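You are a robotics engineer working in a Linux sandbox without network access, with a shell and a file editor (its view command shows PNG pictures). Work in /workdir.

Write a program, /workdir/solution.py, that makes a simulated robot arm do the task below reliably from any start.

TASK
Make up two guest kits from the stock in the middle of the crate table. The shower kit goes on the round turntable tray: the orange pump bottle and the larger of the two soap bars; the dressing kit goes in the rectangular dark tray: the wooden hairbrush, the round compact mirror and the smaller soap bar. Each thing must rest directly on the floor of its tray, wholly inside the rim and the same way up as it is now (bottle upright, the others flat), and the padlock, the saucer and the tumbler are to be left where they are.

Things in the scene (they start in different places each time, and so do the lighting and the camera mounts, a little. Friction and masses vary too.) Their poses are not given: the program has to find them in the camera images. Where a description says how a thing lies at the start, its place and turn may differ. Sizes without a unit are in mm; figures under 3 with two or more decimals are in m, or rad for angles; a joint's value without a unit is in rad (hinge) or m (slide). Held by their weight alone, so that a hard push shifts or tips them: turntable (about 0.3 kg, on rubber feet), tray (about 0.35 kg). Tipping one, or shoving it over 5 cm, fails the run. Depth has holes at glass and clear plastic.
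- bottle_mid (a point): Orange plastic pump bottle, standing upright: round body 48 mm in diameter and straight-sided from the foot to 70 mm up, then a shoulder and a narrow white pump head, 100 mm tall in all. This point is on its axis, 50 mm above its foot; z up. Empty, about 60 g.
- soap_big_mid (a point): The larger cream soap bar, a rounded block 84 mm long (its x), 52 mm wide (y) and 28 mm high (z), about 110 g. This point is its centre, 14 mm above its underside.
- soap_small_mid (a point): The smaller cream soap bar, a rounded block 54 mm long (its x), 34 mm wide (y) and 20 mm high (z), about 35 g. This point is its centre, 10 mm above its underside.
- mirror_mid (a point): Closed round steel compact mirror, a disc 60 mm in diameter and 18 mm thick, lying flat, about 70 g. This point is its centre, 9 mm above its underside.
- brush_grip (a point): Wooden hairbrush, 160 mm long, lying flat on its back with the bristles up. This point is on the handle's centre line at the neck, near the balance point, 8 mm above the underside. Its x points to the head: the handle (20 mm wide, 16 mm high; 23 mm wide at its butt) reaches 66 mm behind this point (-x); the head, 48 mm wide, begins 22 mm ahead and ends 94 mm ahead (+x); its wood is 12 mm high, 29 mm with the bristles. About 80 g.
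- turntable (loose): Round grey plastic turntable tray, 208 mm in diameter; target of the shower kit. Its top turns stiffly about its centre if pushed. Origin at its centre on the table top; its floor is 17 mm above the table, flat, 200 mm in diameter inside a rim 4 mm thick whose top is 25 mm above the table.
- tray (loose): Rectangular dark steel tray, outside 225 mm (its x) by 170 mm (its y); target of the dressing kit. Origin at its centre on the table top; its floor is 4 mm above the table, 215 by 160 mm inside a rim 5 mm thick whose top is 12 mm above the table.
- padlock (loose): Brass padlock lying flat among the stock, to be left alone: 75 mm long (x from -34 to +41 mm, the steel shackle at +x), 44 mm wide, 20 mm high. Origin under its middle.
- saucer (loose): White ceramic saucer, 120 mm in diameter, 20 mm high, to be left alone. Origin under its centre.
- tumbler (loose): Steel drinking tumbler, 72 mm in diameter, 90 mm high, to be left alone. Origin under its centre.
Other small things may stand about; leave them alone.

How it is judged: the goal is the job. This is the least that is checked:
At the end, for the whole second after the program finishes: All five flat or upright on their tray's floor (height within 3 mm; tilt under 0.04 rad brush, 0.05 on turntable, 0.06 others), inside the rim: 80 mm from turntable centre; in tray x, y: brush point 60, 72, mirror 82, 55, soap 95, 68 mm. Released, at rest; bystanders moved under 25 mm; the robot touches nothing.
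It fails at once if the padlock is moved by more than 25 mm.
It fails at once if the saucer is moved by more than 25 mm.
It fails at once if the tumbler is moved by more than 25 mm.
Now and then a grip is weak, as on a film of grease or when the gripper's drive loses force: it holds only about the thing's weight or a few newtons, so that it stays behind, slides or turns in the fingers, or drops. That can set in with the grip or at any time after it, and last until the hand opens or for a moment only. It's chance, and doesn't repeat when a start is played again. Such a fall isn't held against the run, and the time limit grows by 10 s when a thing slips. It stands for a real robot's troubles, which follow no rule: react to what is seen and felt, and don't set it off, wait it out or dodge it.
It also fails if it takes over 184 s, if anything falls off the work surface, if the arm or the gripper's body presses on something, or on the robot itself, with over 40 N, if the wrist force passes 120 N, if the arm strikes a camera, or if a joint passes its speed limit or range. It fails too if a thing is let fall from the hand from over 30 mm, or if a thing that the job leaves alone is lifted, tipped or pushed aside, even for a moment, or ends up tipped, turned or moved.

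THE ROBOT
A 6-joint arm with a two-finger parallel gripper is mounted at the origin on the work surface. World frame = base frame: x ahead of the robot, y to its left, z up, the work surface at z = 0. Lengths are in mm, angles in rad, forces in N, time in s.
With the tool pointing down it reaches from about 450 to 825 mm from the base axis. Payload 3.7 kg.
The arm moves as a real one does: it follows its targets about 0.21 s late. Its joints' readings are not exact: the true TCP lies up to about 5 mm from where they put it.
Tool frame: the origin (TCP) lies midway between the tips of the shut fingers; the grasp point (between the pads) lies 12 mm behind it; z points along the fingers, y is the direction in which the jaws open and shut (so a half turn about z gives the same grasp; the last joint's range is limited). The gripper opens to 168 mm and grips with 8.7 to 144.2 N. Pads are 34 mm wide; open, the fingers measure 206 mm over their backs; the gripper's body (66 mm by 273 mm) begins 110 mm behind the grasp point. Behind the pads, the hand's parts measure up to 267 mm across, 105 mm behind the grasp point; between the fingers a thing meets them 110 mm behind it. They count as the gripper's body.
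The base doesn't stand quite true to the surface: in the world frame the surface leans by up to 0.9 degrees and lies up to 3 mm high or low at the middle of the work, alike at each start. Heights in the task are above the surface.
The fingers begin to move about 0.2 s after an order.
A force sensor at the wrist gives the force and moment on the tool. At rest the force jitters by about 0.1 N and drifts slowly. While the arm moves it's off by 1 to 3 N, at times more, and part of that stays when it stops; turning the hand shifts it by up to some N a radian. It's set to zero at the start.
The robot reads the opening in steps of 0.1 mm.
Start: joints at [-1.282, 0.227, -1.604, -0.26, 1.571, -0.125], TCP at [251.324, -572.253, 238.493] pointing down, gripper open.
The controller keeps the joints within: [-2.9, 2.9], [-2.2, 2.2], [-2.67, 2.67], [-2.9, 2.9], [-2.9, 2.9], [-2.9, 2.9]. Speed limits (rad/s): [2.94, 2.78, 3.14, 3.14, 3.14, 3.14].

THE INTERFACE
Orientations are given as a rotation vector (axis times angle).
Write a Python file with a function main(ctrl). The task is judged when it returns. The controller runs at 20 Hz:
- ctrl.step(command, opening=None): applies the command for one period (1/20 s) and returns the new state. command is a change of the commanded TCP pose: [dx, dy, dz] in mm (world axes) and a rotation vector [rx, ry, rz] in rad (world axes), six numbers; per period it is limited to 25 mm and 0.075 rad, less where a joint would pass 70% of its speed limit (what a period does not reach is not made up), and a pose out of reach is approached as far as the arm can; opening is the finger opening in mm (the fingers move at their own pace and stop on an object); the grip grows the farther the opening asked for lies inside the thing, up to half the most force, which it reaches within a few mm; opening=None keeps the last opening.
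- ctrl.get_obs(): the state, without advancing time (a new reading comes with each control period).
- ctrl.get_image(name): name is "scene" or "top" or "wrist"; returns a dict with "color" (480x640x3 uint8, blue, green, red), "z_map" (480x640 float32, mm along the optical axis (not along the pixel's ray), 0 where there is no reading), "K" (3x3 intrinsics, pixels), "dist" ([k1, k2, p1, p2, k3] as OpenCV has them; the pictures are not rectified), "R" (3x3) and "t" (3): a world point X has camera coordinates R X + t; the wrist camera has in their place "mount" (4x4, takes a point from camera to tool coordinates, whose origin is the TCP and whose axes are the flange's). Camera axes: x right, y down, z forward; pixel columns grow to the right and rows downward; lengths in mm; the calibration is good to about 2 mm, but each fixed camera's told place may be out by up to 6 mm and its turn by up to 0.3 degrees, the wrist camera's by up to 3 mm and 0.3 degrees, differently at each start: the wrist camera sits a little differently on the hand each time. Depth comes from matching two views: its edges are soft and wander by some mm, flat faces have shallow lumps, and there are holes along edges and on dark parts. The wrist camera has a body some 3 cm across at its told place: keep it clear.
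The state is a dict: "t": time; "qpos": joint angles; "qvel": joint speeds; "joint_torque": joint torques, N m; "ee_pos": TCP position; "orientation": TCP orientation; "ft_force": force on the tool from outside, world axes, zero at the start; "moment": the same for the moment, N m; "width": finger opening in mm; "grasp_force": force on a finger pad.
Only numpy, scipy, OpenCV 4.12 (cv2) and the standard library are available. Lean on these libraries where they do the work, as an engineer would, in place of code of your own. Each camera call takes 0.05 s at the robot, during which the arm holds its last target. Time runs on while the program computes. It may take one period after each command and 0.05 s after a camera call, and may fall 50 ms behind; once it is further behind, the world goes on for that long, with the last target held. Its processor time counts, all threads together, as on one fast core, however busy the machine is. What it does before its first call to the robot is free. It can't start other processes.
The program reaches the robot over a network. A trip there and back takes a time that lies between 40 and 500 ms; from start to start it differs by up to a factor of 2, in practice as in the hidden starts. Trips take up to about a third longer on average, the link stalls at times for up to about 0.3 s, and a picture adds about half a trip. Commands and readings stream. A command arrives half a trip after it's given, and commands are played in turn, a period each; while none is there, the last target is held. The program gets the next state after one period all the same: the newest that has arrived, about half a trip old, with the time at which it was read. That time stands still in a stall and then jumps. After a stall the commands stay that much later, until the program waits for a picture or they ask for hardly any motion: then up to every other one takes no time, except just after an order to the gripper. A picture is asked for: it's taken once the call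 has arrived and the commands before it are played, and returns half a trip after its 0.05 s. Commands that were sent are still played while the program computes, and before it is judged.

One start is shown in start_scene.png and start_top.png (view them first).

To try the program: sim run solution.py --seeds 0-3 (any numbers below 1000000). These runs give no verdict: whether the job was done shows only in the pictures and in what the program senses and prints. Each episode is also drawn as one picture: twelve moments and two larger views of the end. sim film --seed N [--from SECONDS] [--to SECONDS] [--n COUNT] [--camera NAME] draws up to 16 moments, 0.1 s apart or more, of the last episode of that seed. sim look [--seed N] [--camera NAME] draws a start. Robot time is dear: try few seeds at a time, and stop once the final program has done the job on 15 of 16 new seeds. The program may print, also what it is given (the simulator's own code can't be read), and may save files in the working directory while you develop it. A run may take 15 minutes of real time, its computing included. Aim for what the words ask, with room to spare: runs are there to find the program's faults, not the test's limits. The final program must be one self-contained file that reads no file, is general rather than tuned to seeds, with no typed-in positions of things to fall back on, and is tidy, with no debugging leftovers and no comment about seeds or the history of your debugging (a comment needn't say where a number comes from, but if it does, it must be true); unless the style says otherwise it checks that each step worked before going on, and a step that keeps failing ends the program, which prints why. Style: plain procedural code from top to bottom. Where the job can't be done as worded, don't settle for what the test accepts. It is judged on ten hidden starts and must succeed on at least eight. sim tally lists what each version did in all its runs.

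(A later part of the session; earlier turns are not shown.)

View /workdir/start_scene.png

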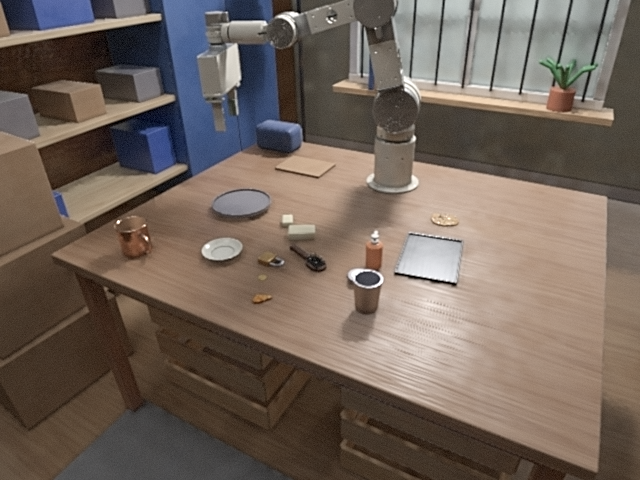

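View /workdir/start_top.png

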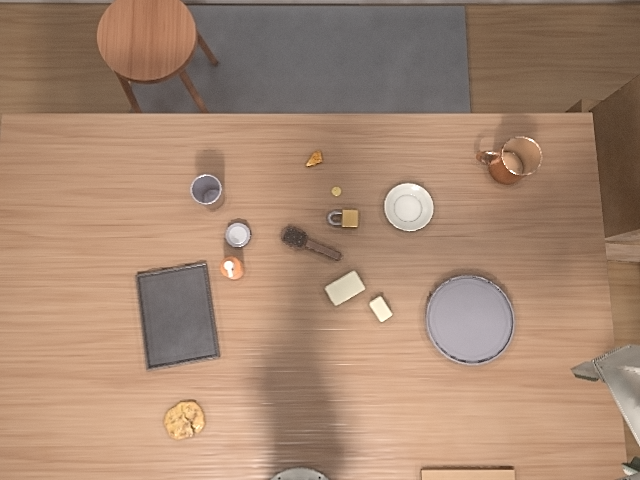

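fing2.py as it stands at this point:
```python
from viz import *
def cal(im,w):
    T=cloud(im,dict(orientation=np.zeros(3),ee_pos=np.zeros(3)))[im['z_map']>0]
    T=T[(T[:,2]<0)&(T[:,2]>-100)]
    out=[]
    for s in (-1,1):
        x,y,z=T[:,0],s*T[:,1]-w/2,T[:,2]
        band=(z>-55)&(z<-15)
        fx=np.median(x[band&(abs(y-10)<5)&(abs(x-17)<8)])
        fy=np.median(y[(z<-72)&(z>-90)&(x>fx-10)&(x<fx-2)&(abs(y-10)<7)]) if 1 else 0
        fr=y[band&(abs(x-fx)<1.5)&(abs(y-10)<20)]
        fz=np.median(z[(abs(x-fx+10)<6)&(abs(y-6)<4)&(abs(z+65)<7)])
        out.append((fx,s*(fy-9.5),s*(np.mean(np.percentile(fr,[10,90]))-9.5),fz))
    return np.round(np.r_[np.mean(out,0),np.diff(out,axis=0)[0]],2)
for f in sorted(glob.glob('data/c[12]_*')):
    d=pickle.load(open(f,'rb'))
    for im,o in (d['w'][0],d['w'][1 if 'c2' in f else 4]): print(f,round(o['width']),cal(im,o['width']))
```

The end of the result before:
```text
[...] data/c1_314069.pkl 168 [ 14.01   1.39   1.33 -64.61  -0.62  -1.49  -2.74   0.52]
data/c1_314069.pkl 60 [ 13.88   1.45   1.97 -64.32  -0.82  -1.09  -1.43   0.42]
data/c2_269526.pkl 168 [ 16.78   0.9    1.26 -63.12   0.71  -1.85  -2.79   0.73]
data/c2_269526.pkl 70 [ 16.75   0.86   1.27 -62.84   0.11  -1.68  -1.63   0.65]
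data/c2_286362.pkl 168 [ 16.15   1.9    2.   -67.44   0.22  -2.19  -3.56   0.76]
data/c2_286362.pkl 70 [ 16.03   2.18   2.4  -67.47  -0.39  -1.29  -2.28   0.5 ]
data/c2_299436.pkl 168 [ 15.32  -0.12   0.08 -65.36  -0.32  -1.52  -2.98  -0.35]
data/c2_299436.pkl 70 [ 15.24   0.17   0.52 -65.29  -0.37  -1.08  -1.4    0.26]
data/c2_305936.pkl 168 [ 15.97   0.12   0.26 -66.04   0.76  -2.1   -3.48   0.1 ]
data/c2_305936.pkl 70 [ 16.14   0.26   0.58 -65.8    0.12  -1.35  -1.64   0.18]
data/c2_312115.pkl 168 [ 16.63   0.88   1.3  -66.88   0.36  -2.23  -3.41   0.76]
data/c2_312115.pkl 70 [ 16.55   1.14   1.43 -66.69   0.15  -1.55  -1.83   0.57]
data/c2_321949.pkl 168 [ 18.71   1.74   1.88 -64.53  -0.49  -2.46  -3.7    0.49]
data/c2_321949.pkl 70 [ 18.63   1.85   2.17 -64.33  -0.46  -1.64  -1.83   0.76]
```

```bash
cd /workdir; cat > solution.py <<'E'
"""Make up two guest kits: bottle and big soap on the turntable; brush, mirror and small soap in the tray.

The top camera finds everything roughly, and the wrist camera measures each tray and thing from
close by.  Each thing is gripped from above, carried just clear of what lies on the way, watched
for slip, set down and then checked in a new picture.  Lengths are in mm, angles in rad.
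"""
from types import SimpleNamespace

import cv2
import numpy as np
from scipy.optimize import least_squares
from scipy.spatial.transform import Rotation

PERIOD = 0.05

# The hand, in the tool frame.
PAD_HALF_WIDTH = 17.0
FINGER_THICKNESS = 19.0
PAD_TOP_Z = -64.6            # upper end of the pads, as the wrist camera sees it when true
BODY_HALF = (33.0, 137.0)
BODY_ABOVE_TIPS = 110.0
WIDE_OPEN = 168.0
HOLDING_FORCE = 25.0         # a pad force below this is no proper grip

# Heights of the finger tips above the table, and margins.
SURVEY_HEIGHT = 200.0
HOVER_HEIGHT = 145.0
CARRY_CLEARANCE = 20.0
RELEASE_GAP = 0.8
REACH = (455.0, 810.0)
MAX_TWIST = 1.9              # of the hand away from the radial direction
MAX_TRIES = 4

# Height map of the work area.
CELL = 2.0
MAP_ORIGIN = np.array([200.0, -660.0])
MAP_SHAPE = (400, 660)
LITTER_HEIGHT = 4.0          # given to things that show by colour but not in depth

# half: half sizes of the rim's centre line; inner: of the floor.
TRAYS = {
    "turntable": dict(round=True, half=(102.0, 102.0), inner=(100.0, 100.0), floor=17.0, rim=25.0),
    "tray": dict(round=False, half=(110.0, 82.5), inner=(107.5, 80.0), floor=4.0, rim=12.0),
}

# In the order of work.  size: length, width, height.  boxes: outline as (x from, x to, half width),
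# none for a round thing.  top: height of the face that is measured.  tint: log(R/G) and log(G/B)
# less those of the table.  slot: its place in the tray's frame, or distance from the turntable's centre.
THINGS = {
    "brush": dict(tray="tray", size=(160, 48, 24), top=16, boxes=[(-66, 22, 11), (22, 94, 24)],
                  tint=(-0.03, -0.09), slot=(0, 36)),
    "mirror": dict(tray="tray", size=(60, 60, 18), top=18, boxes=None, tint=(-0.21, -0.21), slot=(-42, -37)),
    "small soap": dict(tray="tray", size=(54, 34, 20), top=20, boxes=[(-27, 27, 17)],
                       tint=(-0.19, -0.09), slot=(52, -36)),
    "big soap": dict(tray="turntable", size=(84, 52, 28), top=28, boxes=[(-42, 42, 26)],
                     tint=(-0.19, -0.09), slot=34),
    "bottle": dict(tray="turntable", size=(48, 48, 100), top=100, boxes=None, tint=(0.10, 0.03), slot=50),
}


class StepFailed(Exception):
    """A step cannot be done; the message says why."""


# ---------------------------------------------------------------- plane geometry

def wrap(angle):
    return (angle + np.pi) % (2 * np.pi) - np.pi


def azimuth(xy):
    return np.arctan2(xy[..., 1], xy[..., 0])


def turned(points, angle):
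    c, s = np.cos(angle), np.sin(angle)
    x, y = points[..., 0], points[..., 1]
    return np.stack([c * x - s * y, s * x + c * y], axis=-1)


def placed(points, poses):
    """Points (n, 2) carried to one pose (x, y, yaw), or to each of many (m, 3)."""
    poses = np.asarray(poses, float)[..., None, :]
    return turned(points, poses[..., 2]) + poses[..., :2]


def local(points, pose):
    return turned(points - pose[:2], -pose[2])


def box_points(x_from, x_to, half_width, spacing=6.0):
    xs = np.linspace(x_from, x_to, int((x_to - x_from) / spacing) + 2)
    ys = np.linspace(-half_width, half_width, int(2 * half_width / spacing) + 2)
    return np.stack(np.meshgrid(xs, ys), axis=-1).reshape(-1, 2)


def finger_points(opening):
    """The patch that the fingers cover while they shut from this opening."""
    return box_points(-PAD_HALF_WIDTH, PAD_HALF_WIDTH, opening / 2 + FINGER_THICKNESS)


def outline_points(thing):
    if thing.boxes:
        return np.vstack([box_points(*box) for box in thing.boxes])
    spoke = np.outer(np.linspace(0, thing.size[0] / 2, 4), [1, 0])
    return turned(spoke, np.linspace(0, 2 * np.pi, 24, endpoint=False)[:, None]).reshape(-1, 2)


def outside_outline(thing, xy):
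    """Distance of points outside the thing's outline, negative inside."""
    p = local(xy, thing.pose)
    if not thing.boxes:
        return np.linalg.norm(p, axis=-1) - thing.size[0] / 2
    return np.min([np.maximum(np.maximum(x0 - p[..., 0], p[..., 0] - x1), abs(p[..., 1]) - half)
                   for x0, x1, half in thing.boxes], axis=0)


def outside_tray(tray, xy, half, pose=None):
    """Distance of points outside the tray's shape with these half sizes, negative inside."""
    p = local(xy, tray.pose if pose is None else pose)
    if tray.round:
        return np.linalg.norm(p, axis=-1) - half[0]
    return np.maximum(abs(p[..., 0]) - half[0], abs(p[..., 1]) - half[1])


def polar_path(start, end, s, bulge=0.0):
    """Points at fractions s of a path that curves around the robot's base."""
    r0, r1 = np.hypot(*start[:2]), np.hypot(*end[:2])
    radius = r0 + (r1 - r0) * s + bulge * np.sin(np.pi * s)
    angle = azimuth(start) + (azimuth(end) - azimuth(start)) * s
    return np.stack([radius * np.cos(angle), radius * np.sin(angle)], axis=-1)


# ---------------------------------------------------------------- motion

def pointing_down(yaw):
    return Rotation.from_euler("xz", [np.pi, yaw])


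def step(arm, pos=None, rot=None, opening=None):
    """Command one period towards an absolute pose, and return the newest state."""
    pos = arm.pos if pos is None else pos
    rot = arm.rot if rot is None else rot
    arm.state = arm.ctrl.step(np.r_[pos - arm.pos, (rot * arm.rot.inv()).as_rotvec()], opening)
    arm.pos, arm.rot = pos, rot
    return arm.state


def wait(arm, seconds):
    for _ in range(round(seconds / PERIOD)):
        step(arm)


def eased(distance, angle, speed):
    """Fractions of a smooth move, one per period."""
    seconds = max(distance / speed, np.sqrt(distance / 230), angle / 0.85, 0.2)
    s = np.linspace(0, 1, int(np.ceil(seconds / PERIOD)) + 1)[1:]
    return s * s * (3 - 2 * s)


def settle(arm, tolerance=1.5):
    """Hold the target until the arm has caught up with it."""
    for _ in range(60):
        state = step(arm)
        twist = (Rotation.from_rotvec(state["orientation"]) * arm.rot.inv()).magnitude()
        if np.linalg.norm(state["ee_pos"] - arm.pos) < tolerance and twist < 0.01:
            return
    raise StepFailed(f"the arm does not reach {arm.pos.round()}; it is at {state['ee_pos'].round()}")


def move(arm, pos, rot=None, opening=None, speed=270.0, stop=None):
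    """Move smoothly to a pose.  Returns False if stop(state) ended the move early."""
    start, start_rot, pos = arm.pos, arm.rot, np.array(pos, float)
    turn = np.zeros(3) if rot is None else (rot * start_rot.inv()).as_rotvec()
    for s in eased(np.linalg.norm(pos - start), np.linalg.norm(turn), speed):
        state = step(arm, np.r_[polar_path(start, pos, s), start[2] + (pos[2] - start[2]) * s],
                     Rotation.from_rotvec(turn * s) * start_rot, opening)
        if stop and stop(state):
            return False
    return True


def rise(arm, z):
    if z > arm.pos[2]:
        move(arm, np.r_[arm.pos[:2], z])
        settle(arm, 12.0)


def back_off(arm):
    """Take the load off after a touch."""
    step(arm, np.r_[arm.pos[:2], arm.state["ee_pos"][2] + 0.5])
    wait(arm, 0.4)


def lower(arm, z, creep):
    """Go straight down to z, the last `creep` mm slowly.  Returns False if something was touched."""
    rest = np.mean([step(arm)["ft_force"][2] for _ in range(3)])

    def pressed(state):
        return state["ft_force"][2] - rest > 6.0

    if arm.pos[2] > z + creep and not move(arm, np.r_[arm.pos[:2], z + creep], speed=110.0, stop=pressed):
        back_off(arm)
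        return False
    for _ in range(int((arm.pos[2] - z) / 0.25) + 30):
        state = step(arm, np.r_[arm.pos[:2], max(z, arm.pos[2] - 0.25)])
        if pressed(state):
            back_off(arm)
            return False
        if state["ee_pos"][2] < z + 0.5:
            break
    return True


def open_fingers(arm, opening):
    for _ in range(60):
        if abs(step(arm, opening=opening)["width"] - opening) < 2.5:
            return
    raise StepFailed(f"the fingers do not go to an opening of {opening:.0f} mm")


def shut_fingers(arm, width):
    """Shut on a thing of this width.  Returns whether the grip is a proper one."""
    widths = []
    for _ in range(30):
        state = step(arm, opening=max(width - 22.0, 0.0))
        widths.append(state["width"])
        if state["grasp_force"] > HOLDING_FORCE and len(widths) > 4 and np.ptp(widths[-4:]) < 0.3:
            # Round things sink into the grooves of the pads and read narrower than they are.
            return width - 14.0 < state["width"] < width + 8.0
    return False


# ---------------------------------------------------------------- pictures

def take_picture(arm, camera):
    """A picture with a 3D point per pixel: in the tool frame for the wrist camera, else in the world."""
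    image = arm.ctrl.get_image(camera)
    if camera not in arm.rays:
        pixels = np.stack(np.meshgrid(np.arange(640.0), np.arange(480.0)), axis=-1).reshape(-1, 1, 2)
        rays = cv2.undistortPoints(pixels, image["K"], image["dist"]).reshape(480, 640, 2)
        arm.rays[camera] = np.dstack([rays, np.ones((480, 640))]).astype(np.float32)
    depth = cv2.medianBlur(image["z_map"], 3 if camera == "wrist" else 5)
    if camera == "wrist":
        to_frame = image["mount"][:3] + np.c_[np.zeros((3, 3)), arm.camera_shift]
    else:
        to_frame = np.c_[image["R"].T, -image["R"].T @ image["t"]]
    points = cv2.transform(arm.rays[camera] * depth[..., None], to_frame)
    return SimpleNamespace(color=image["color"], depth=depth, points=points, valid=depth > 0)


def calibrate_wrist_camera(arm):
    """Find the camera's offset on the hand from where it sees the open fingers."""
    picture = take_picture(arm, "wrist")
    x, y, z = picture.points[picture.valid].T
    shifts = []
    for side in (-1, 1):
        across = side * y - arm.state["width"] / 2
        finger = (z > -55) & (z < -15) & (abs(across - FINGER_THICKNESS / 2) < 20)
        front = np.median(x[finger & (abs(across - 10) < 5) & (abs(x - PAD_HALF_WIDTH) < 8)])
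        middle = np.mean(np.percentile(across[finger & (abs(x - front) < 1.5)], [10, 90]))
        pad_top = np.median(z[(abs(x - front + 10) < 6) & (abs(across - 6) < 4) & (abs(z - PAD_TOP_Z) < 7)])
        shifts.append([PAD_HALF_WIDTH - front, side * (FINGER_THICKNESS / 2 - middle), PAD_TOP_Z - pad_top])
    arm.camera_shift = np.mean(shifts, axis=0)
    if not np.linalg.norm(arm.camera_shift) < 8:
        raise StepFailed("the wrist camera does not see the fingers where they should be")


def grown(mask, pixels):
    return cv2.dilate(mask.astype(np.uint8), np.ones((2 * pixels + 1,) * 2, np.uint8)) > 0


def make_view(scene, picture, points, usable, noise):
    """Fit the table's plane; give each pixel its place, height above the table and tint."""
    xy = points[..., :2]
    usable = usable & cv2.inRange(xy, tuple(MAP_ORIGIN), tuple(MAP_ORIGIN + CELL * np.array(MAP_SHAPE))).astype(bool)
    sample = points[::5, ::5][usable[::5, ::5]].astype(float)
    table = abs(sample[:, 2]) < 30
    for tray in scene.trays.values():
        if tray.pose is not None:
            table &= outside_tray(tray, sample[:, :2], tray.half) > 15
    if table.sum() < 200:
        raise StepFailed("the table is not in the picture")
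    design = np.c_[sample[:, :2], np.ones(len(sample))]
    plane = np.array([0, 0, np.median(sample[table, 2])])
    for limit in (8.0, 4.0, 2.5 * noise, 2.5 * noise):
        near = table & (abs(sample[:, 2] - design @ plane) < limit)
        plane = np.linalg.lstsq(design[near], sample[near, 2], rcond=None)[0]
    height = cv2.transform(points, np.array([[-plane[0], -plane[1], 1, -plane[2]]]))
    logs = cv2.log(cv2.blur(picture.color, (3, 3)).astype(np.float32) + 8)
    tint = cv2.transform(logs, np.array([[0.0, -1, 1], [-1, 1, 0]]))
    tint -= np.median(tint[::5, ::5][usable[::5, ::5]][near], axis=0)
    jump = cv2.morphologyEx(picture.depth, cv2.MORPH_GRADIENT, np.ones((3, 3), np.uint8))
    return SimpleNamespace(xy=xy, height=height, tint=tint, plane=plane, usable=usable, solid=usable & (jump < 14))


def top_view(arm, scene, picture):
    points = picture.points.copy()
    points[..., :2] = placed(points[..., :2], scene.top_to_robot)
    return make_view(scene, picture, points, picture.valid & ~grown(points[..., 2] > 170, 4), 1.5)


def wrist_view(arm, scene):
    """A view from the wrist camera with the hand masked out.  The arm must be at rest."""
    picture = take_picture(arm, "wrist")
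    state = arm.ctrl.get_obs()
    to_world = np.c_[Rotation.from_rotvec(state["orientation"]).as_matrix(), state["ee_pos"]]
    hand = grown(picture.valid & (picture.points[..., 2] < 5), 4)
    near = (abs(picture.points[..., 0]) < 260) & (abs(picture.points[..., 1]) < 280)
    return make_view(scene, picture, cv2.transform(picture.points, to_world), picture.valid & near & ~hand, 0.8)


def table_z(plane, xy):
    return plane[0] * xy[0] + plane[1] * xy[1] + plane[2]


# ---------------------------------------------------------------- the height map

def cells(xy):
    index = ((xy - MAP_ORIGIN) / CELL).astype(int)
    return index[..., 0].clip(0, MAP_SHAPE[0] - 1), index[..., 1].clip(0, MAP_SHAPE[1] - 1)


def rasterised(xy, values, empty):
    """The greatest value in each cell of the map."""
    raster = np.full(MAP_SHAPE, empty, np.float32)
    np.maximum.at(raster, cells(xy), values)
    return raster


def update_map(scene, view, fill_gaps=False):
    height = view.height[view.solid]
    yellow = view.tint[view.solid][:, 1] > 0.11
    height = np.where(height > 6.5, height, yellow * np.float32(LITTER_HEIGHT))
    seen = rasterised(view.xy[view.solid], height, -1)
    if fill_gaps:
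        seen = np.where(seen < 0, cv2.dilate(seen, np.ones((3, 3), np.uint8)), seen)
    scene.heights = np.where(seen < 0, scene.heights, seen)


def erase_from_map(scene, thing):
    scene.heights[outside_outline(thing, scene.grid) < 7] = 0


def obstacle_heights(scene):
    heights = scene.heights.copy()
    for tray in scene.trays.values():
        distance = outside_tray(tray, scene.grid, tray.half)
        heights = np.maximum(heights, np.where(distance < -3, tray.floor, tray.rim * (distance < 3)))
    return heights.astype(np.float32)


def distance_map(blocked):
    """Distance from each cell to the nearest blocked patch, ignoring specks."""
    blocked = blocked & (cv2.boxFilter(blocked.astype(np.uint8), -1, (3, 3), normalize=False) > 2)
    return cv2.distanceTransform((~blocked).astype(np.uint8), cv2.DIST_L2, 5) * CELL - CELL / 2


def clearance(distances, points, poses):
    return distances[cells(placed(points, poses))].min(axis=-1)


# ---------------------------------------------------------------- finding trays and things

def find_trays(scene, view):
    """Match the trays' shapes to the grey areas of the top view; the turntable is the raised one."""
    xy = view.xy[view.usable]
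    grey = np.clip(-view.tint[view.usable].sum(axis=-1) / 0.25, 0, 1)
    raised = np.clip((view.height[view.usable] - 7) / 6, 0, 1)
    offsets = np.stack(np.mgrid[-36:37, -36:37], axis=-1) * 2 * CELL
    for name, evidence, yaws in (("turntable", grey * raised, [0.0]),
                                 ("tray", grey * (1 - raised), np.arange(-np.pi / 2, np.pi / 2, 0.06))):
        tray = scene.trays[name]
        coarse = cv2.dilate(rasterised(xy, evidence, 0), np.ones((2, 2), np.uint8))[1::2, 1::2]
        best = 0.6
        for yaw in yaws:
            distance = outside_tray(tray, offsets, tray.half, np.array([0, 0, yaw]))
            kernel = (distance < 0) * 1.0 - ((distance > 4) & (distance < 16))
            score = cv2.filter2D(coarse, -1, kernel / (distance < 0).sum(), borderType=cv2.BORDER_CONSTANT)
            if score.max() > best:
                best = score.max()
                tray.pose = np.r_[scene.grid[::2, ::2].reshape(-1, 2)[score.argmax()] + CELL / 2, yaw]
        if tray.pose is None:
            raise StepFailed(f"the {name} is not in the top picture")
        # The tray's +y side is taken to be the one away from the middle of the table.
        if tray.pose[1] * np.cos(tray.pose[2]) < 0:
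            tray.pose[2] = wrap(tray.pose[2] + np.pi)


def fit_rim(tray, view):
    """Refine the tray's pose from the top of its rim.  Returns whether enough of the rim was seen."""
    rim = view.xy[view.solid & (abs(view.height - tray.rim + 1) < 2.8)].astype(float)
    pose = tray.pose
    for band in (20.0, 7.0):
        rim = rim[abs(outside_tray(tray, rim, tray.half, pose)) < band]
        if len(rim) < 400:
            return False
        some = rim[::len(rim) // 400]
        pose = least_squares(lambda p: np.r_[outside_tray(tray, some, tray.half, p), (p - tray.pose) * [0.2, 0.2, 20]],
                             pose, loss="cauchy", f_scale=band / 3, x_scale=[1, 1, 0.01]).x
    tray.pose = pose
    return True


def floor_under(scene, xy):
    for tray in scene.trays.values():
        if outside_tray(tray, xy, tray.inner) < 0:
            return tray.floor
    return 0.0


def find_blobs(scene, view):
    """Whatever stands out from the table and the trays."""
    mask = view.usable & (view.height > 8)
    xy, height = view.xy[mask], view.height[mask]
    keep = np.ones(len(xy), bool)
    for tray in scene.trays.values():
        distance = outside_tray(tray, xy, tray.half)
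        keep &= (distance > 8) | (height > np.where(distance < -7, tray.floor + 8, tray.rim + 4))
    mask[mask] = keep
    mask = cv2.morphologyEx(mask.astype(np.uint8), cv2.MORPH_OPEN, np.ones((3, 3), np.uint8))
    count, labels, stats, _ = cv2.connectedComponentsWithStats(mask)
    blobs = []
    for label in range(1, count):
        left, upper, columns, rows, _ = stats[label]
        window = np.s_[upper:upper + rows, left:left + columns]
        pixels = (labels[window] == label) & view.solid[window]
        if pixels.sum() < 40:
            continue
        xy = view.xy[window][pixels]
        centre, sides, _ = cv2.minAreaRect(xy)
        floor = floor_under(scene, np.array(centre))
        height = view.height[window][pixels] - floor
        size = sorted([*sides, np.percentile(height, 95)])
        if size[0] > 5:
            blobs.append(SimpleNamespace(xy=xy, height=height, centre=np.array(centre), floor=floor, size=size,
                                         tint=np.median(view.tint[window][pixels], axis=0)))
    return blobs


def mismatch(thing, blob):
    """How unlike the thing a blob is, whichever side it lies on."""
    sizes = abs(np.log(np.divide(blob.size, sorted(thing.size)))) @ [0.6, 1, 1]
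    return sizes + 3 * np.linalg.norm(blob.tint - thing.tint)


def rectangle_pose(xy):
    """Centre and direction of the long side of the least rectangle around the points."""
    centre, (a, b), degrees = cv2.minAreaRect(xy)
    return np.r_[centre, np.radians(degrees) + (np.pi / 2 if b > a else 0)]


def brush_pose(xy):
    centre = xy.mean(axis=0)
    pose = np.r_[centre, azimuth(np.linalg.eigh(np.cov(xy.T))[1][:, 1])]
    p = local(xy, pose)
    middle = np.mean(np.percentile(p[:, 0], [0.3, 99.7]))
    if np.std(p[p[:, 0] < middle, 1]) > np.std(p[p[:, 0] > middle, 1]):
        pose[2], p, middle = pose[2] + np.pi, -p, -middle
    handle, head = (np.mean(np.percentile(p[abs(p[:, 0] - middle - x) < 22, 1], [3, 97])) for x in (-46, 46))
    slope = (head - handle) / 92
    return np.r_[placed(np.array([[middle - 14, handle + 32 * slope]]), pose)[0], pose[2] + slope]


def measure(thing, blob):
    """Set the thing's pose, and how its upper face is raised and tilted from lying flat on its floor."""
    top = np.percentile(blob.height, 95)
    if thing.name == "bottle":
        shoulder = abs(blob.height - 0.7 * top) < 0.14 * top
        thing.pose = np.r_[cv2.minEnclosingCircle(blob.xy[shoulder])[0], 0.0]
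        thing.raised, thing.tilt = np.percentile(blob.height, 98) - thing.top, 0.0
    else:
        if thing.name == "brush":
            thing.pose = brush_pose(blob.xy)
        else:
            thing.pose = rectangle_pose(blob.xy[blob.height > min(top - 5, 0.7 * thing.top)])
        p = local(blob.xy, thing.pose)
        face = outside_outline(thing, blob.xy) < -6
        if thing.name == "brush":
            face &= p[:, 0] < 8
        design = np.c_[p[face], np.ones(face.sum())]
        dx, dy, level = np.linalg.lstsq(design, blob.height[face], rcond=None)[0]
        thing.raised = level - thing.top
        thing.tilt = abs(dx) if thing.name == "brush" else np.hypot(dx, dy)
    thing.floor = blob.floor


def identify(scene, thing, blobs):
    """Measure the thing from the blob most like it.  Returns whether there is one."""
    others = [other for other in scene.things if other is not thing and other.pose is not None]
    blobs = [blob for blob in blobs if all(outside_outline(other, blob.centre) > 0 for other in others)]
    best = min(blobs, key=lambda blob: mismatch(thing, blob), default=None)
    if best is None or mismatch(thing, best) > 1.1:
        return False
    measure(thing, best)
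    return True


def hover(arm, scene, xy, yaw, height):
    """Go above a spot with the fingers out of the way, and return the view from there."""
    z = table_z(scene.plane, xy) + height
    rise(arm, min(z, table_z(scene.plane, arm.pos) + HOVER_HEIGHT))
    xy = xy * np.clip(np.hypot(*xy), *REACH) / np.hypot(*xy)
    move(arm, np.r_[xy, z], pointing_down(yaw), WIDE_OPEN)
    settle(arm, 2.0)
    open_fingers(arm, WIDE_OPEN)
    view = wrist_view(arm, scene)
    scene.plane = view.plane
    update_map(scene, view)
    return view


def survey_tray(arm, scene, tray):
    view = hover(arm, scene, tray.pose[:2], azimuth(tray.pose), SURVEY_HEIGHT)
    if not fit_rim(tray, view):
        raise StepFailed(f"the wrist camera does not see the rim of the {tray.name}")
    tray.plane = view.plane
    return view


def survey(arm, scene):
    """Find the trays and things, and bring the top camera's frame into line with the robot's."""
    picture = take_picture(arm, "top")
    find_trays(scene, top_view(arm, scene, picture))
    trays = sorted(scene.trays.values(), key=lambda tray: np.linalg.norm(tray.pose[:2] - arm.pos[:2]))
    rough = np.array([tray.pose[:2] for tray in trays])
    views = [survey_tray(arm, scene, tray) for tray in trays]
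    fine = np.array([tray.pose[:2] for tray in trays])
    yaw = wrap(azimuth(fine[1] - fine[0]) - azimuth(rough[1] - rough[0]))
    scene.top_to_robot = np.r_[fine.mean(axis=0) - turned(rough.mean(axis=0), yaw), yaw]
    view = top_view(arm, scene, picture)
    update_map(scene, view, fill_gaps=True)
    for close_view in views:
        update_map(scene, close_view)
    blobs = find_blobs(scene, view)
    for thing in scene.things:
        if not identify(scene, thing, blobs):
            raise StepFailed(f"the {thing.name} is not in the top picture")


def search_from_above(arm, scene, thing):
    """Take the arm out of the top camera's way and look for a thing over the whole table."""
    rise(arm, table_z(scene.plane, arm.pos) + HOVER_HEIGHT)
    move(arm, *arm.home)
    settle(arm, 10.0)
    if not identify(scene, thing, find_blobs(scene, top_view(arm, scene, take_picture(arm, "top")))):
        raise StepFailed(f"the {thing.name} is nowhere to be seen")


def inspect(arm, scene, thing, yaw):
    """Measure the thing from right above it."""
    for _ in range(MAX_TRIES):
        view = hover(arm, scene, thing.pose[:2], yaw, HOVER_HEIGHT)
        expected = thing.pose[:2]
        if not identify(scene, thing, find_blobs(scene, view)):
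            search_from_above(arm, scene, thing)
        elif np.linalg.norm(thing.pose[:2] - expected) < 25:
            return
        yaw = azimuth(thing.pose)
    raise StepFailed(f"the wrist camera cannot make out the {thing.name}")


def rim_margin(scene, thing):
    tray = scene.trays[thing.tray]
    return -outside_tray(tray, placed(outline_points(thing), thing.pose), tray.inner).max()


def lies_flat(thing):
    return abs(thing.raised) < (6 if thing.name == "bottle" else 3) and thing.tilt < 0.05


def in_place(scene, thing):
    return lies_flat(thing) and rim_margin(scene, thing) > 3


# ---------------------------------------------------------------- planning

def plan_grasp(arm, scene, thing):
    """The grip from above with the most room for the fingers, or None if there is no room."""
    erase_from_map(scene, thing)
    heights = obstacle_heights(scene)
    scene.heights[outside_outline(thing, scene.grid) < 0] = thing.floor + thing.size[2]
    # Each way to grip: the hand's turn from the thing, the width between the pads, a penalty.
    if not thing.boxes:
        ways = [(turn, thing.size[1], 0) for turn in np.arange(0, 2 * np.pi, np.pi / 18)]
    else:
        ways = [(turn, 2 * thing.boxes[0][2], 0) for turn in (0, np.pi)]
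        if thing.name != "brush":
            ways += [(turn, thing.size[0], 3) for turn in (-np.pi / 2, np.pi / 2)]
    tips = (12, 22, 32) if thing.name == "bottle" else [tip for tip in (3.5, 8, 12, 16) if tip <= thing.top - 10]
    underside = thing.floor + (0 if lies_flat(thing) else max(thing.raised, 0))
    body = box_points(-BODY_HALF[0], BODY_HALF[0], BODY_HALF[1], 10.0)
    best, best_score = None, -np.inf
    for tip in tips:
        for_fingers = distance_map(heights > underside + tip - 3)
        for_body = distance_map(heights > underside + tip + BODY_ABOVE_TIPS - 3)
        for turn, width, penalty in ways:
            pose = np.r_[thing.pose[:2], thing.pose[2] + turn]
            twist = abs(wrap(pose[2] - azimuth(pose)))
            if twist > MAX_TWIST or clearance(for_body, body, pose) < 5:
                continue
            for gap in (10, 6):
                room = clearance(for_fingers, finger_points(width + 2 * gap), pose)
                score = min(room, 12) + 0.6 * gap - 0.5 * tip - penalty - twist
                if room > 2.5 and score > best_score:
                    best_score = score
                    best = SimpleNamespace(pose=pose, width=width, opening=width + 2 * gap, tip=tip, underside=underside,
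                                           outline=turned(outline_points(thing), -turn), turn=turn)
    return best


def release_opening(thing, grasp):
    return grasp.width + (20 if thing.name == "bottle" else 12)


def jittered(poses, reach, spacing):
    """Each pose shifted over a square grid, and how far each was shifted."""
    steps = np.arange(-reach, reach + 1, spacing)
    shifts = np.stack(np.meshgrid(steps, steps, [0]), axis=-1).reshape(-1, 3)
    return (np.array(poses)[:, None] + shifts).reshape(-1, 3), np.tile(np.linalg.norm(shifts, axis=1), len(poses))


def best_spot(thing, grasp, poses, cost, blocked):
    """Of these poses of the hand, the one with the best mix of room and cost; None if none has room."""
    allowed = abs(wrap(poses[:, 2] - azimuth(poses))) <= MAX_TWIST
    poses, cost = poses[allowed], cost[allowed]
    distances = distance_map(blocked)
    room = np.minimum(clearance(distances, grasp.outline, poses),
                      clearance(distances, finger_points(release_opening(thing, grasp)), poses) + 3)
    radius = np.hypot(poses[:, 0], poses[:, 1])
    score = np.minimum(room, 16) - cost - 0.3 * abs(radius - radius.clip(*REACH))
    return poses[np.where(room > 5, score, -np.inf).argmax()] if room.max() > 5 else None


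def plan_place(scene, thing, grasp):
    """The hand's pose for setting the thing down in its tray."""
    tray = scene.trays[thing.tray]
    if tray.round:
        slots = [np.r_[tray.pose[:2] + turned(np.array([side * thing.slot, 0]), yaw), yaw]
                 for yaw in np.arange(0, 2 * np.pi, np.pi / 12) for side in (-1, 1)]
        poses, shift = jittered(slots, 6, 6)
    else:
        centre = placed(np.array([thing.slot], float), tray.pose)[0]
        middle = (grasp.outline.min(axis=0) + grasp.outline.max(axis=0)) / 2
        yaws = tray.pose[2] + np.arange(0, 2 * np.pi, np.pi if thing.name == "brush" else np.pi / 2)
        poses, shift = jittered([np.r_[centre - turned(middle, yaw), yaw] for yaw in yaws], 15, 3)
    blocked = (outside_tray(tray, scene.grid, tray.inner) > 0) | (scene.heights > tray.rim + 3)
    twist = wrap(poses[:, 2] - azimuth(poses))
    cost = 0.3 * shift + abs(twist) + abs(twist - wrap(grasp.pose[2] - azimuth(grasp.pose)))
    pose = best_spot(thing, grasp, poses, cost, blocked)
    if pose is None:
        raise StepFailed(f"there is no room for the {thing.name} in the {tray.name}")
    return pose


def plan_route(scene, thing, grasp, start, end):
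    """Poses along the way that needs the least height and passes over the fewest things, and that height."""
    heights = cv2.dilate(obstacle_heights(scene), cv2.getStructuringElement(cv2.MORPH_ELLIPSE, (13, 13)))
    footprint = np.vstack([grasp.outline, finger_points(grasp.width)])
    s = np.linspace(0, 1, int(np.linalg.norm(end[:2] - start[:2]) / 8) + 12)
    twists = [wrap(pose[2] - azimuth(pose)) for pose in (start, end)]
    routes = []
    for bulge in np.arange(-150, 151, 25):
        xy = polar_path(start, end, s, bulge)
        radius = np.linalg.norm(xy, axis=1)
        if bulge and (radius.min() < min(REACH[0], *radius[[0, -1]]) - 1 or radius.max() > REACH[1]):
            continue
        poses = np.c_[xy, azimuth(xy) + np.interp(s, [0, 1], twists)]
        below = heights[cells(placed(footprint, poses))]
        routes.append((below.max() + 4 * below.mean() + 0.04 * abs(bulge), below.max(), poses))
    _, highest, poses = min(routes, key=lambda route: route[0])
    return poses, highest + CARRY_CLEARANCE


# ---------------------------------------------------------------- handling

def note_grip(arm, thing, grasp):
    """Remember the finger opening and how the thing's upper face looks in the hand."""
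    picture = take_picture(arm, "wrist")
    in_hand = SimpleNamespace(**{**vars(thing), "pose": np.array([0, 0, -grasp.turn])})
    height = grasp.tip - picture.points[..., 2]
    low, high = (68, 104) if thing.name == "bottle" else (thing.top - 6, thing.top + 4)
    face = picture.valid & (height > low) & (height < high)
    face[face] = outside_outline(in_hand, picture.points[face][:, :2] * [1, -1]) < -4
    face = ~grown(~face, 1)
    grasp.face, grasp.face_z, grasp.held_width = face, picture.points[face][:, 2], arm.state["width"]
    return face.sum() > 40


def slip(arm, grasp):
    """How far the thing has moved in the hand since it was gripped."""
    picture = take_picture(arm, "wrist")
    change = abs(picture.points[grasp.face][:, 2] - grasp.face_z)[picture.valid[grasp.face]]
    return np.percentile(change, 80) if len(change) else np.inf


def grip_changed(grasp, state):
    return state["grasp_force"] < HOLDING_FORCE or abs(state["width"] - grasp.held_width) > 3


def hand_pose(arm):
    return np.r_[arm.pos[:2], azimuth(arm.rot.apply([1, 0, 0]))]


def carry(arm, grasp, route, z, watch=True):
    """Lift to z and follow the route in short legs.  Returns False as soon as the grip is seen to fail."""
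    def failing(state):
        return watch and grip_changed(grasp, state)

    def secure():
        return not watch or (slip(arm, grasp) < 3 and not failing(step(arm)))

    if not move(arm, np.r_[arm.pos[:2], z], speed=100.0, stop=failing):
        return False
    settle(arm, 8.0)
    length = np.linalg.norm(np.diff(route[:, :2], axis=0), axis=1).sum()
    legs = int(length / 110) + 1
    knots = np.linspace(0, 1, len(route))
    for leg in range(legs):
        if not secure():
            return False
        for s in eased(length / legs, np.ptp(route[:, 2]) / legs, 140.0):
            x, y, yaw = (np.interp((leg + s) / legs, knots, column) for column in route.T)
            if failing(step(arm, np.array([x, y, z]), pointing_down(yaw))):
                return False
    settle(arm)
    return secure()


def release(arm, thing, grasp):
    open_fingers(arm, release_opening(thing, grasp))
    thing.pose = hand_pose(arm) - [0, 0, grasp.turn]


def rescue(arm, scene, thing, grasp, goal):
    """The grip has failed: if the thing is still in the hand, feel it down onto the nearest free spot."""
    settle(arm, 3.0)
    here = hand_pose(arm)
    if arm.state["width"] > grasp.held_width - 8:
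        sag = min(slip(arm, grasp), 40.0)
        lifted = arm.pos[2] - grasp.z
        tray = scene.trays[thing.tray]
        floor, plane, spot = thing.floor, scene.plane, here
        if np.linalg.norm(here[:2] - grasp.pose[:2]) > 3:
            poses, shift = jittered([here], 160, 8)
            floor, spot = 0.0, best_spot(thing, grasp, poses, 0.5 * shift, obstacle_heights(scene) > 0)
            if spot is None or np.linalg.norm(goal[:2] - here[:2]) < np.linalg.norm(spot[:2] - here[:2]):
                floor, plane, spot = tray.floor, tray.plane, goal
        if np.linalg.norm(spot[:2] - here[:2]) > 3:
            route, height = plan_route(scene, thing, grasp, here, spot)
            carry(arm, grasp, route, table_z(plane, spot) + height + sag + grasp.tip, watch=False)
        print(f"  it has moved {sag:.0f} mm in the hand, lifted {lifted:.0f} mm; setting it down")
        lower(arm, table_z(plane, spot) + floor + grasp.tip + RELEASE_GAP, creep=10 + 1.5 * sag)
    else:
        print("  it is no longer in the hand")
    release(arm, thing, grasp)


def transfer(arm, scene, thing, grasp):
    """One try at taking the thing to its place.  It ends with the hand open, and the outcome unchecked."""
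    tray = scene.trays[thing.tray]
    erase_from_map(scene, thing)
    goal = plan_place(scene, thing, grasp)
    route, height = plan_route(scene, thing, grasp, grasp.pose, goal)
    grasp.z = table_z(scene.plane, grasp.pose) + grasp.underside + grasp.tip
    carry_z = max(table_z(scene.plane, grasp.pose), table_z(tray.plane, goal)) + height + grasp.tip

    move(arm, np.r_[grasp.pose[:2], arm.pos[2]], pointing_down(grasp.pose[2]), grasp.opening)
    open_fingers(arm, grasp.opening)
    settle(arm)
    if not lower(arm, grasp.z, creep=1.0):
        print(f"{thing.name}: the fingers touched something on the way down")
        return
    if not (shut_fingers(arm, grasp.width) and note_grip(arm, thing, grasp)):
        print(f"{thing.name}: no proper grip ({arm.state['width']:.0f} mm, {arm.state['grasp_force']:.0f} N)")
        open_fingers(arm, grasp.opening)
        return
    if not carry(arm, grasp, route, carry_z):
        print(f"{thing.name}: the grip is failing at {arm.state['t']:.1f} s")
        rescue(arm, scene, thing, grasp, goal)
        return
    creep = 4.0 if grasp.underside == thing.floor else 10 + 2 * thing.raised
    if not lower(arm, table_z(tray.plane, goal) + tray.floor + grasp.tip + RELEASE_GAP, creep):
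        print(f"{thing.name}: it met the floor early")
    release(arm, thing, grasp)


def next_job(arm, scene):
    """The first thing still to be placed that the fingers can get at, and a grip for it."""
    waiting = [thing for thing in scene.things if not thing.done]
    for thing in waiting:
        grasp = plan_grasp(arm, scene, thing)
        inspect(arm, scene, thing, grasp.pose[2] if grasp else azimuth(thing.pose))
        grasp = plan_grasp(arm, scene, thing)
        if grasp:
            return thing, grasp
    raise StepFailed("there is no room to grip the " + " or the ".join(thing.name for thing in waiting))


def place_all(arm, scene):
    while not all(thing.done for thing in scene.things):
        thing, grasp = next_job(arm, scene)
        if thing.tries == MAX_TRIES:
            raise StepFailed(f"the {thing.name} is not in place after {MAX_TRIES} tries")
        thing.tries += 1
        transfer(arm, scene, thing, grasp)
        inspect(arm, scene, thing, hand_pose(arm)[2])
        thing.done = in_place(scene, thing)
        print(f"{thing.name}: {'placed' if thing.done else 'not in place'} at {arm.state['t']:.1f} s, "
              f"{rim_margin(scene, thing):.0f} mm inside the rim, raised {thing.raised:.1f} mm, tilt {thing.tilt:.3f}")


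def check_kits(arm, scene):
    """Look at both trays afresh.  Returns whether everything is in its place."""
    for tray in sorted(scene.trays.values(), key=lambda tray: np.linalg.norm(tray.pose[:2] - arm.pos[:2])):
        blobs = find_blobs(scene, survey_tray(arm, scene, tray))
        for thing in scene.things:
            if thing.tray == tray.name:
                thing.done = identify(scene, thing, blobs) and in_place(scene, thing)
                if not thing.done:
                    print(f"{thing.name}: not found in its place in the last check")
    return all(thing.done for thing in scene.things)


def main(ctrl):
    scene = SimpleNamespace(
        trays={name: SimpleNamespace(name=name, pose=None, plane=None, **spec) for name, spec in TRAYS.items()},
        things=[SimpleNamespace(name=name, pose=None, done=False, tries=0, **spec) for name, spec in THINGS.items()],
        grid=(MAP_ORIGIN + CELL * (np.stack(np.indices(MAP_SHAPE), axis=-1) + 0.5)).astype(np.float32),
        heights=np.zeros(MAP_SHAPE, np.float32), plane=np.zeros(3), top_to_robot=np.zeros(3))
    state = ctrl.get_obs()
    arm = SimpleNamespace(ctrl=ctrl, state=state, pos=state["ee_pos"], rot=Rotation.from_rotvec(state["orientation"]),
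                          rays={}, camera_shift=np.zeros(3))
    try:
        calibrate_wrist_camera(arm)
        arm.home = arm.pos, arm.rot
        # The first readings sag a little; once at rest after a move they equal the commanded pose.
        move(arm, arm.pos + [0, 0, 10])
        wait(arm, 1.0)
        arm.pos, arm.rot = arm.state["ee_pos"], Rotation.from_rotvec(arm.state["orientation"])
        survey(arm, scene)
        place_all(arm, scene)
        while not check_kits(arm, scene):
            place_all(arm, scene)
        print(f"Both kits are made up, at {arm.state['t']:.1f} s.")
    except StepFailed as failure:
        print(f"Stopped: {failure}.")
E
cat > off.py <<'E'
import pickle,glob,time,numpy as np,cv2,solution as S
from types import SimpleNamespace as NS
def mk():
    return NS(trays={n:NS(name=n,pose=None,plane=None,**s) for n,s in S.TRAYS.items()},things=[NS(name=n,pose=None,done=False,tries=0,**s) for n,s in S.THINGS.items()],
     grid=(S.MAP_ORIGIN+S.CELL*(np.stack(np.indices(S.MAP_SHAPE),axis=-1)+.5)).astype(np.float32),heights=np.zeros(S.MAP_SHAPE,np.float32),plane=np.zeros(3),top_to_robot=np.zeros(3))
class C:
    def get_image(s,n): return s.im
    def get_obs(s): return s.o
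if __name__=='__main__':
  np.set_printoptions(precision=2,suppress=True)
  for f in sorted(glob.glob('data/c[12]_*')):
    d=pickle.load(open(f,'rb')); c=C(); sc=mk(); arm=NS(ctrl=c,rays={},camera_shift=np.zeros(3),state=d['w'][0][1])
    c.im=d['w'][0][0]; S.calibrate_wrist_camera(arm)
    c.im=d['top'][0]; t=time.process_time(); v=S.top_view(arm,sc,S.take_picture(arm,'top')); S.find_trays(sc,v); S.update_map(sc,v,True); B=S.find_blobs(sc,v)
    print(f,arm.camera_shift,[t.pose for t in sc.trays.values()],time.process_time()-t)
    for th in sc.things:
        t=time.process_time();ok=S.identify(sc,th,B); g=S.plan_grasp(arm,sc,th); t=time.process_time()-t
        print('  ',th.name,ok,np.sort([S.mismatch(th,b) for b in B])[:2],th.pose,round(th.raised,1),round(th.tilt,2),g and (g.width,g.opening,g.tip,round(g.turn,2)),round(t,2))
    if 'c1' in f:
      for c.im,c.o in d['w']:
        t=time.process_time();v=S.wrist_view(arm,sc);B=S.find_blobs(sc,v);S.update_map(sc,v); print(' view',c.o['ee_pos'],time.process_time()-t)
        for tr in sc.trays.values():
            if S.fit_rim(tr,v): print('    ',tr.name,tr.pose)
        for th in sc.things:
            if S.identify(sc,th,B): print('    ',th.name,np.sort([S.mismatch(th,b) for b in B])[:2],th.pose,round(th.raised,1),round(th.tilt,3))
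E
python3 off.py
```

```text
data/c1_275602.pkl [1.91 0.78 1.04] [array([ 398.  , -370.  ,   -3.14], dtype=float32), array([410.  , 338.  ,  -0.07])] 0.3806531310000001
   brush True [0.29 1.14] [ 559.19 -175.86    1.22] -1.1 0.0 (22, 42, 3.5, 0) 0.04
   mirror True [0.14 0.9 ] [438.86 -37.69   1.91] -0.1 0.04 (60, 80, 3.5, np.float64(4.36)) 0.05
   small soap True [0.23 0.97] [693.17   7.51   3.12] -1.1 0.01 (34, 54, 8, 3.14) 0.04
   big soap True [0.17 0.98] [490.66 179.85   0.22] -0.6 0.01 (52, 64, 3.5, 0) 0.05
   bottle True [0.98 1.29] [614.64 -25.15   0.  ] 0.6 0.0 (48, 68, 12, np.float64(5.93)) 0.06
 view [ 539.97 -330.03  200.01] 0.03111704000000004
     turntable [ 400.18 -377.17   -3.14]
     brush [0.37 2.23] [ 564.04 -187.25    1.21] 0.9 0.006
 view [580.    -0.03 200.01] 0.034310332
     brush [0.22 1.25] [ 561.59 -184.65    1.21] 1.0 0.006
     mirror [0.57 1.03] [454.98 -43.95   1.54] -0.6 0.103
     small soap [0.12 0.61] [699.83  -4.97   0.07] 0.0 0.018
     big soap [0.35 1.05] [496.29 153.83   2.91] -2.5 0.437
     bottle [0.34 1.03] [620.94 -33.11   0.  ] 0.1 0.0
 view [540.03 329.94 200.02] 0.029686072000000063
     tray [415.47 327.27  -0.05]
     small soap [0.56 1.12] [516.83 178.35   1.74] 8.1 0.019
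 view [600.   100.04 130.02] 0.03449788899999984
     tray [419.54 327.12  -0.04]
     brush [0.68 1.69] [ 573.67 -152.2     1.22] 1.9 0.053
     mirror [0.98 1.02] [699.45  -4.36   0.07] 1.4 0.077
     bottle [0.61 1.16] [620.88 -30.56   0.  ] -0.2 0.0
 view [600.02 -99.91 130.  ] 0.03774013700000012
     mirror [0.68 0.99] [701.15  -5.62   0.07] 1.4 0.087
     small soap [0.14 0.86] [535.8   54.79   1.84] -1.7 0.196
     bottle [0.55 1.79] [622.5 -35.4   0. ] 0.0 0.0
 view [ 600.   -100.01  129.99] 0.03873161599999997
     mirror [0.13 0.99] [443.27 -43.8    0.31] 0.2 0.0
     small soap [0.13 1.15] [699.52  -5.57   0.09] -0.1 0.006
     bottle [0.32 1.33] [620.91 -33.68   0.  ] 0.1 0.0
data/c1_293581.pkl [ 2.53 -1.65  0.94] [array([414., 398.,   0.], dtype=float32), array([ 426.  , -278.  ,   -3.03])] 0.515197884
   brush True [0.31 1.3 ] [ 537.84 -102.19    5.41] 3.5 0.08 (22, 42, 3.5, 0) 0.04
   mirror True [0.15 1.03] [664.37 -80.34   0.78] -1.1 0.08 (60, 80, 3.5, np.float64(5.41)) 0.06
   small soap True [0.18 1.06] [606.54  -9.57   0.64] -0.6 0.05 (34, 54, 3.5, 0) 0.05
   big soap True [0.18 1.12] [493.29 196.15   1.56] 0.6 0.05 (52, 72, 3.5, 0) 0.06
   bottle True [0.73 1.25] [479.04  71.56   0.  ] 0.0 0.0 (48, 68, 12, np.float64(0.17)) 0.08
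 view [ 539.97 -330.03  200.01] 0.04271264900000027
     tray [ 422.68 -280.56   -3.06]
     brush [0.25 1.22] [ 536.41 -103.61    5.41] 1.1 0.001
     mirror [0.15 1.59] [667.4  -82.18   0.46] 0.2 0.009
     big soap [0.93 1.11] [ 753.68 -282.87    1.15] 25.2 1.08
 view [580.    -0.03 200.01] 0.04545487599999998
     brush [0.33 1.28] [ 535.17 -101.54    5.42] 1.1 0.005
     mirror [0.19 1.02] [664.56 -81.83   2.27] 0.2 0.003
     small soap [0.14 0.43] [605.52 -11.22   0.6 ] 0.0 0.019
     big soap [0.95 1.16] [ 766.43 -264.3     0.  ] 28.7 0.295
     bottle [0.83 1.03] [481.83  67.23   0.  ] -0.4 0.0
 view [540.03 329.94 200.02] 0.04162388100000003
     turntable [411.79 396.07  -0.  ]
     mirror [0.97 1.45] [489.88 198.34   1.51] 9.8 0.008
     bottle [0.75 1.62] [476.81  71.6    0.  ] 0.0 0.0
 view [600.   100.03 130.02] 0.04893313900000029
     brush [0.46 1.67] [ 544.09 -110.78    5.42] 1.1 0.0
     mirror [0.15 1.06] [663.93 -81.2    1.32] 0.2 0.002
     small soap [0.19 0.52] [605.11 -10.92   0.61] 0.1 0.01
 view [600.01 -99.91 130.  ] 0.05062906700000003
     tray [ 421.87 -279.22   -3.06]
     brush [0.47 1.7 ] [ 537.6  -102.02    5.45] 0.9 0.002
     mirror [0.17 1.03] [664.88 -82.82   2.57] 0.2 0.003
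     small soap [0.16 1.14] [606.8  -11.52   0.57] 0.1 0.012
 view [ 600.   -100.01  130.  ] 0.04737484599999986
     mirror [0.18 1.03] [664.78 -83.11   2.68] 0.2 0.008
     small soap [0.14 1.13] [605.43 -11.79   0.63] 0.1 0.002
     bottle [0.52 1.57] [479.9   67.83   0.  ] 0.3 0.0
data/c1_314069.pkl [ 2.98 -1.25 -0.28] [array([406., 366.,   0.], dtype=float32), array([ 430.  , -314.  ,    2.95])] 0.517556704
   brush True [0.44 1.16] [572.19  -0.45   4.81] -1.5 0.0 (22, 42, 3.5, 0) 0.04
   mirror True [0.23 0.93] [459.29 190.54   1.58] 0.2 0.09 (60, 80, 3.5, np.float64(5.06)) 0.06
   small soap True [0.21 0.96] [669.96  39.73   1.83] -0.6 0.07 (34, 54, 3.5, 3.14) 0.05
   big soap True [0.17 0.98] [450.35   4.31   2.47] -0.2 0.06 (52, 72, 3.5, 3.14) 0.06
   bottle True [0.95 1.25] [ 644.43 -163.12    0.  ] -1.9 0.0 (48, 68, 12, np.float64(6.11)) 0.08
 view [ 539.97 -330.03  200.02] 0.04269395800000009
     tray [ 424.61 -316.19    2.95]
     bottle [0.53 1.79] [ 644.42 -169.98    0.  ] 0.1 0.0
 view [580.    -0.03 200.  ] 0.04768439400000002
     brush [0.37 1.34] [568.18  -2.92   4.78] 1.2 0.012
     mirror [0.82 0.94] [ 753.58 -249.98    0.  ] -10.5 0.267
     small soap [0.12 0.99] [666.37  37.75   1.71] -0.0 0.006
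     big soap [0.29 1.12] [454.2    1.41   2.51] 0.0 0.115
     bottle [0.51 1.49] [ 640.72 -164.3     0.  ] 0.3 0.0
 view [540.02 329.94 200.01] 0.042594590999999404
     turntable [402.62 365.5   -0.  ]
     mirror [0.81 1.47] [454.56 205.29   3.09] -0.4 0.104
 view [600.   100.03 130.02] 0.04993192600000018
     brush [1.06 1.81] [571.13 -36.13   4.77] 0.4 0.001
     small soap [0.11 1.26] [665.39  38.22   1.74] 0.0 0.005
     bottle [0.94 1.53] [ 640.29 -164.07    0.  ] -14.8 0.0
 view [600.02 -99.91 130.  ] 0.050192416000000684
     tray [ 423.1  -314.28    2.96]
     small soap [0.14 0.89] [667.88  37.34   1.73] 0.0 0.008
     bottle [0.23 1.48] [ 642.7  -166.67    0.  ] 0.2 0.0
 view [ 600.   -100.01  130.  ] 0.05071053699999961
     brush [0.32 1.34] [569.69  -1.13   4.78] 1.1 0.007
     small soap [0.21 1.17] [667.78  38.74   1.75] 0.0 0.003
     big soap [0.13 1.07] [449.55   5.95   2.53] 0.0 0.003
data/c2_269526.pkl [ 0.2  -1.18 -1.78] [array([590., 378.,   0.], dtype=float32), array([ 566.  , -322.  ,    3.01])] 0.5313734810000001
   brush True [0.35 1.24] [ 627.97 -128.63    3.03] -0.9 0.01 (22, 42, 3.5, 3.14) 0.04
   mirror True [0.27 0.91] [458.06 -24.41   1.58] 0.5 0.05 (60, 80, 3.5, np.float64(4.71)) 0.07
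   small soap True [0.26 0.98] [526.22 110.23   2.25] -1.3 0.04 (34, 54, 3.5, 3.14) 0.05
   big soap True [0.14 0.94] [448.41 204.46   1.36] 0.2 0.04 (52, 72, 3.5, 0) 0.06
   bottle True [0.76 1.24] [621.64  25.41   0.  ] -0.0 0.0 (48, 68, 12, np.float64(0.17)) 0.08
data/c2_286362.pkl [ 0.82 -1.92  2.83] [array([482., 282.,   0.], dtype=float32), array([ 514.  , -402.  ,    3.07])] 0.3979363719999993
   brush True [0.34 1.43] [650.   -25.29   2.64] 0.8 0.04 (22, 42, 3.5, 3.14) 0.03
   mirror True [0.16 0.75] [ 685.55 -164.95    1.58] -1.4 0.01 (60, 80, 3.5, np.float64(4.54)) 0.05
   small soap True [0.21 1.01] [ 499.18 -107.75    1.12] 0.2 0.02 (34, 54, 3.5, 0) 0.04
   big soap True [0.18 0.79] [ 408.96 -172.75    2.87] -0.2 0.04 (52, 72, 3.5, 3.14) 0.05
   bottle True [0.57 1.27] [606.28 152.74   0.  ] -0.4 0.0 (48, 68, 12, np.float64(0.17)) 0.06
data/c2_299436.pkl [ 1.66 -0.08  0.61] [array([406., 350.,   0.], dtype=float32), array([ 438.  , -354.  ,    3.07])] 0.3671139720000003
   brush True [0.33 1.36] [ 458.79 -175.56    0.46] 1.3 0.03 (22, 42, 3.5, 0) 0.04
   mirror True [0.17 0.95] [475.05  26.92   2.38] -0.9 0.08 (60, 80, 3.5, np.float64(4.01)) 0.06
   small soap True [0.25 1.05] [396.7  170.07   2.46] -0.5 0.08 (34, 54, 3.5, 3.14) 0.04
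   big soap True [0.26 0.99] [706.24 -77.71   2.84] -0.6 0.02 (52, 72, 3.5, 3.14) 0.05
   bottle True [0.52 1.25] [564.57 103.84   0.  ] -1.3 0.0 (48, 68, 12, np.float64(0.17)) 0.06
data/c2_305936.pkl [ 1.02 -0.17  1.25] [array([ 410.  , -298.  ,   -3.14], dtype=float32), array([430.  , 394.  ,   0.11])] 0.4501557709999995
   brush True [0.44 1.19] [666.97   2.     5.85] 0.7 0.01 (22, 42, 3.5, 0) 0.04
   mirror True [0.23 1.03] [474.87 111.27   2.3 ] -0.7 0.05 (60, 80, 3.5, np.float64(4.19)) 0.06
   small soap True [0.24 1.  ] [533.53 199.53   2.11] 0.2 0.05 (34, 54, 3.5, 3.14) 0.05
   big soap True [0.19 0.94] [ 644.32 -184.2     1.42] -0.5 0.06 (52, 72, 3.5, 3.14) 0.06
   bottle True [1.08 1.38] [ 509.98 -166.64    0.  ] -0.4 0.0 (48, 68, 12, np.float64(0.17)) 0.08
data/c2_312115.pkl [ 0.36 -1.25  2.13] [array([ 366.  , -426.  ,   -3.14], dtype=float32), array([366.  , 262.  ,  -0.13])] 0.5029011710000004
   brush True [0.32 1.06] [495.98  -5.29   1.55] -1.9 0.05 (22, 42, 3.5, 0) 0.04
   mirror True [0.15 1.06] [672.61  -9.6    0.02] -1.2 0.06 (60, 80, 3.5, np.float64(0.0)) 0.06
   small soap True [0.07 1.02] [602.52  44.1    2.38] -1.3 0.03 (34, 54, 3.5, 3.14) 0.05
   big soap True [0.17 0.99] [591.42 190.7    2.43] 0.3 0.04 (52, 72, 3.5, 3.14) 0.06
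   bottle True [1.06 1.2 ] [ 591.79 -164.46    0.  ] -0.3 0.0 (48, 68, 12, np.float64(5.93)) 0.07
data/c2_321949.pkl [-1.73 -1.78 -0.25] [array([ 394.  , -318.  ,   -3.14], dtype=float32), array([446.  , 390.  ,  -0.19])] 0.4641259430000009
   brush True [0.34 0.89] [687.43 197.96   4.98] 1.5 0.04 (22, 42, 3.5, 3.14) 0.04
   mirror True [0.2  1.03] [504.14 122.35   1.56] -0.0 0.04 (60, 80, 3.5, np.float64(4.89)) 0.05
   small soap True [0.23 0.91] [630.95  14.68   0.83] -0.1 0.07 (54, 74, 3.5, -1.57) 0.04
   big soap True [0.22 0.99] [498.02 -32.82   1.42] -0.5 0.04 (84, 104, 3.5, -1.57) 0.06
   bottle True [0.84 1.37] [ 565.67 -133.15    0.  ] -0.3 0.0 (48, 68, 12, np.float64(6.11)) 0.07
/workdir/solution.py:356: RuntimeWarning: overflow encountered in multiply
  return cv2.distanceTransform((~blocked).astype(np.uint8), cv2.DIST_L2, 5) * CELL - CELL / 2
```

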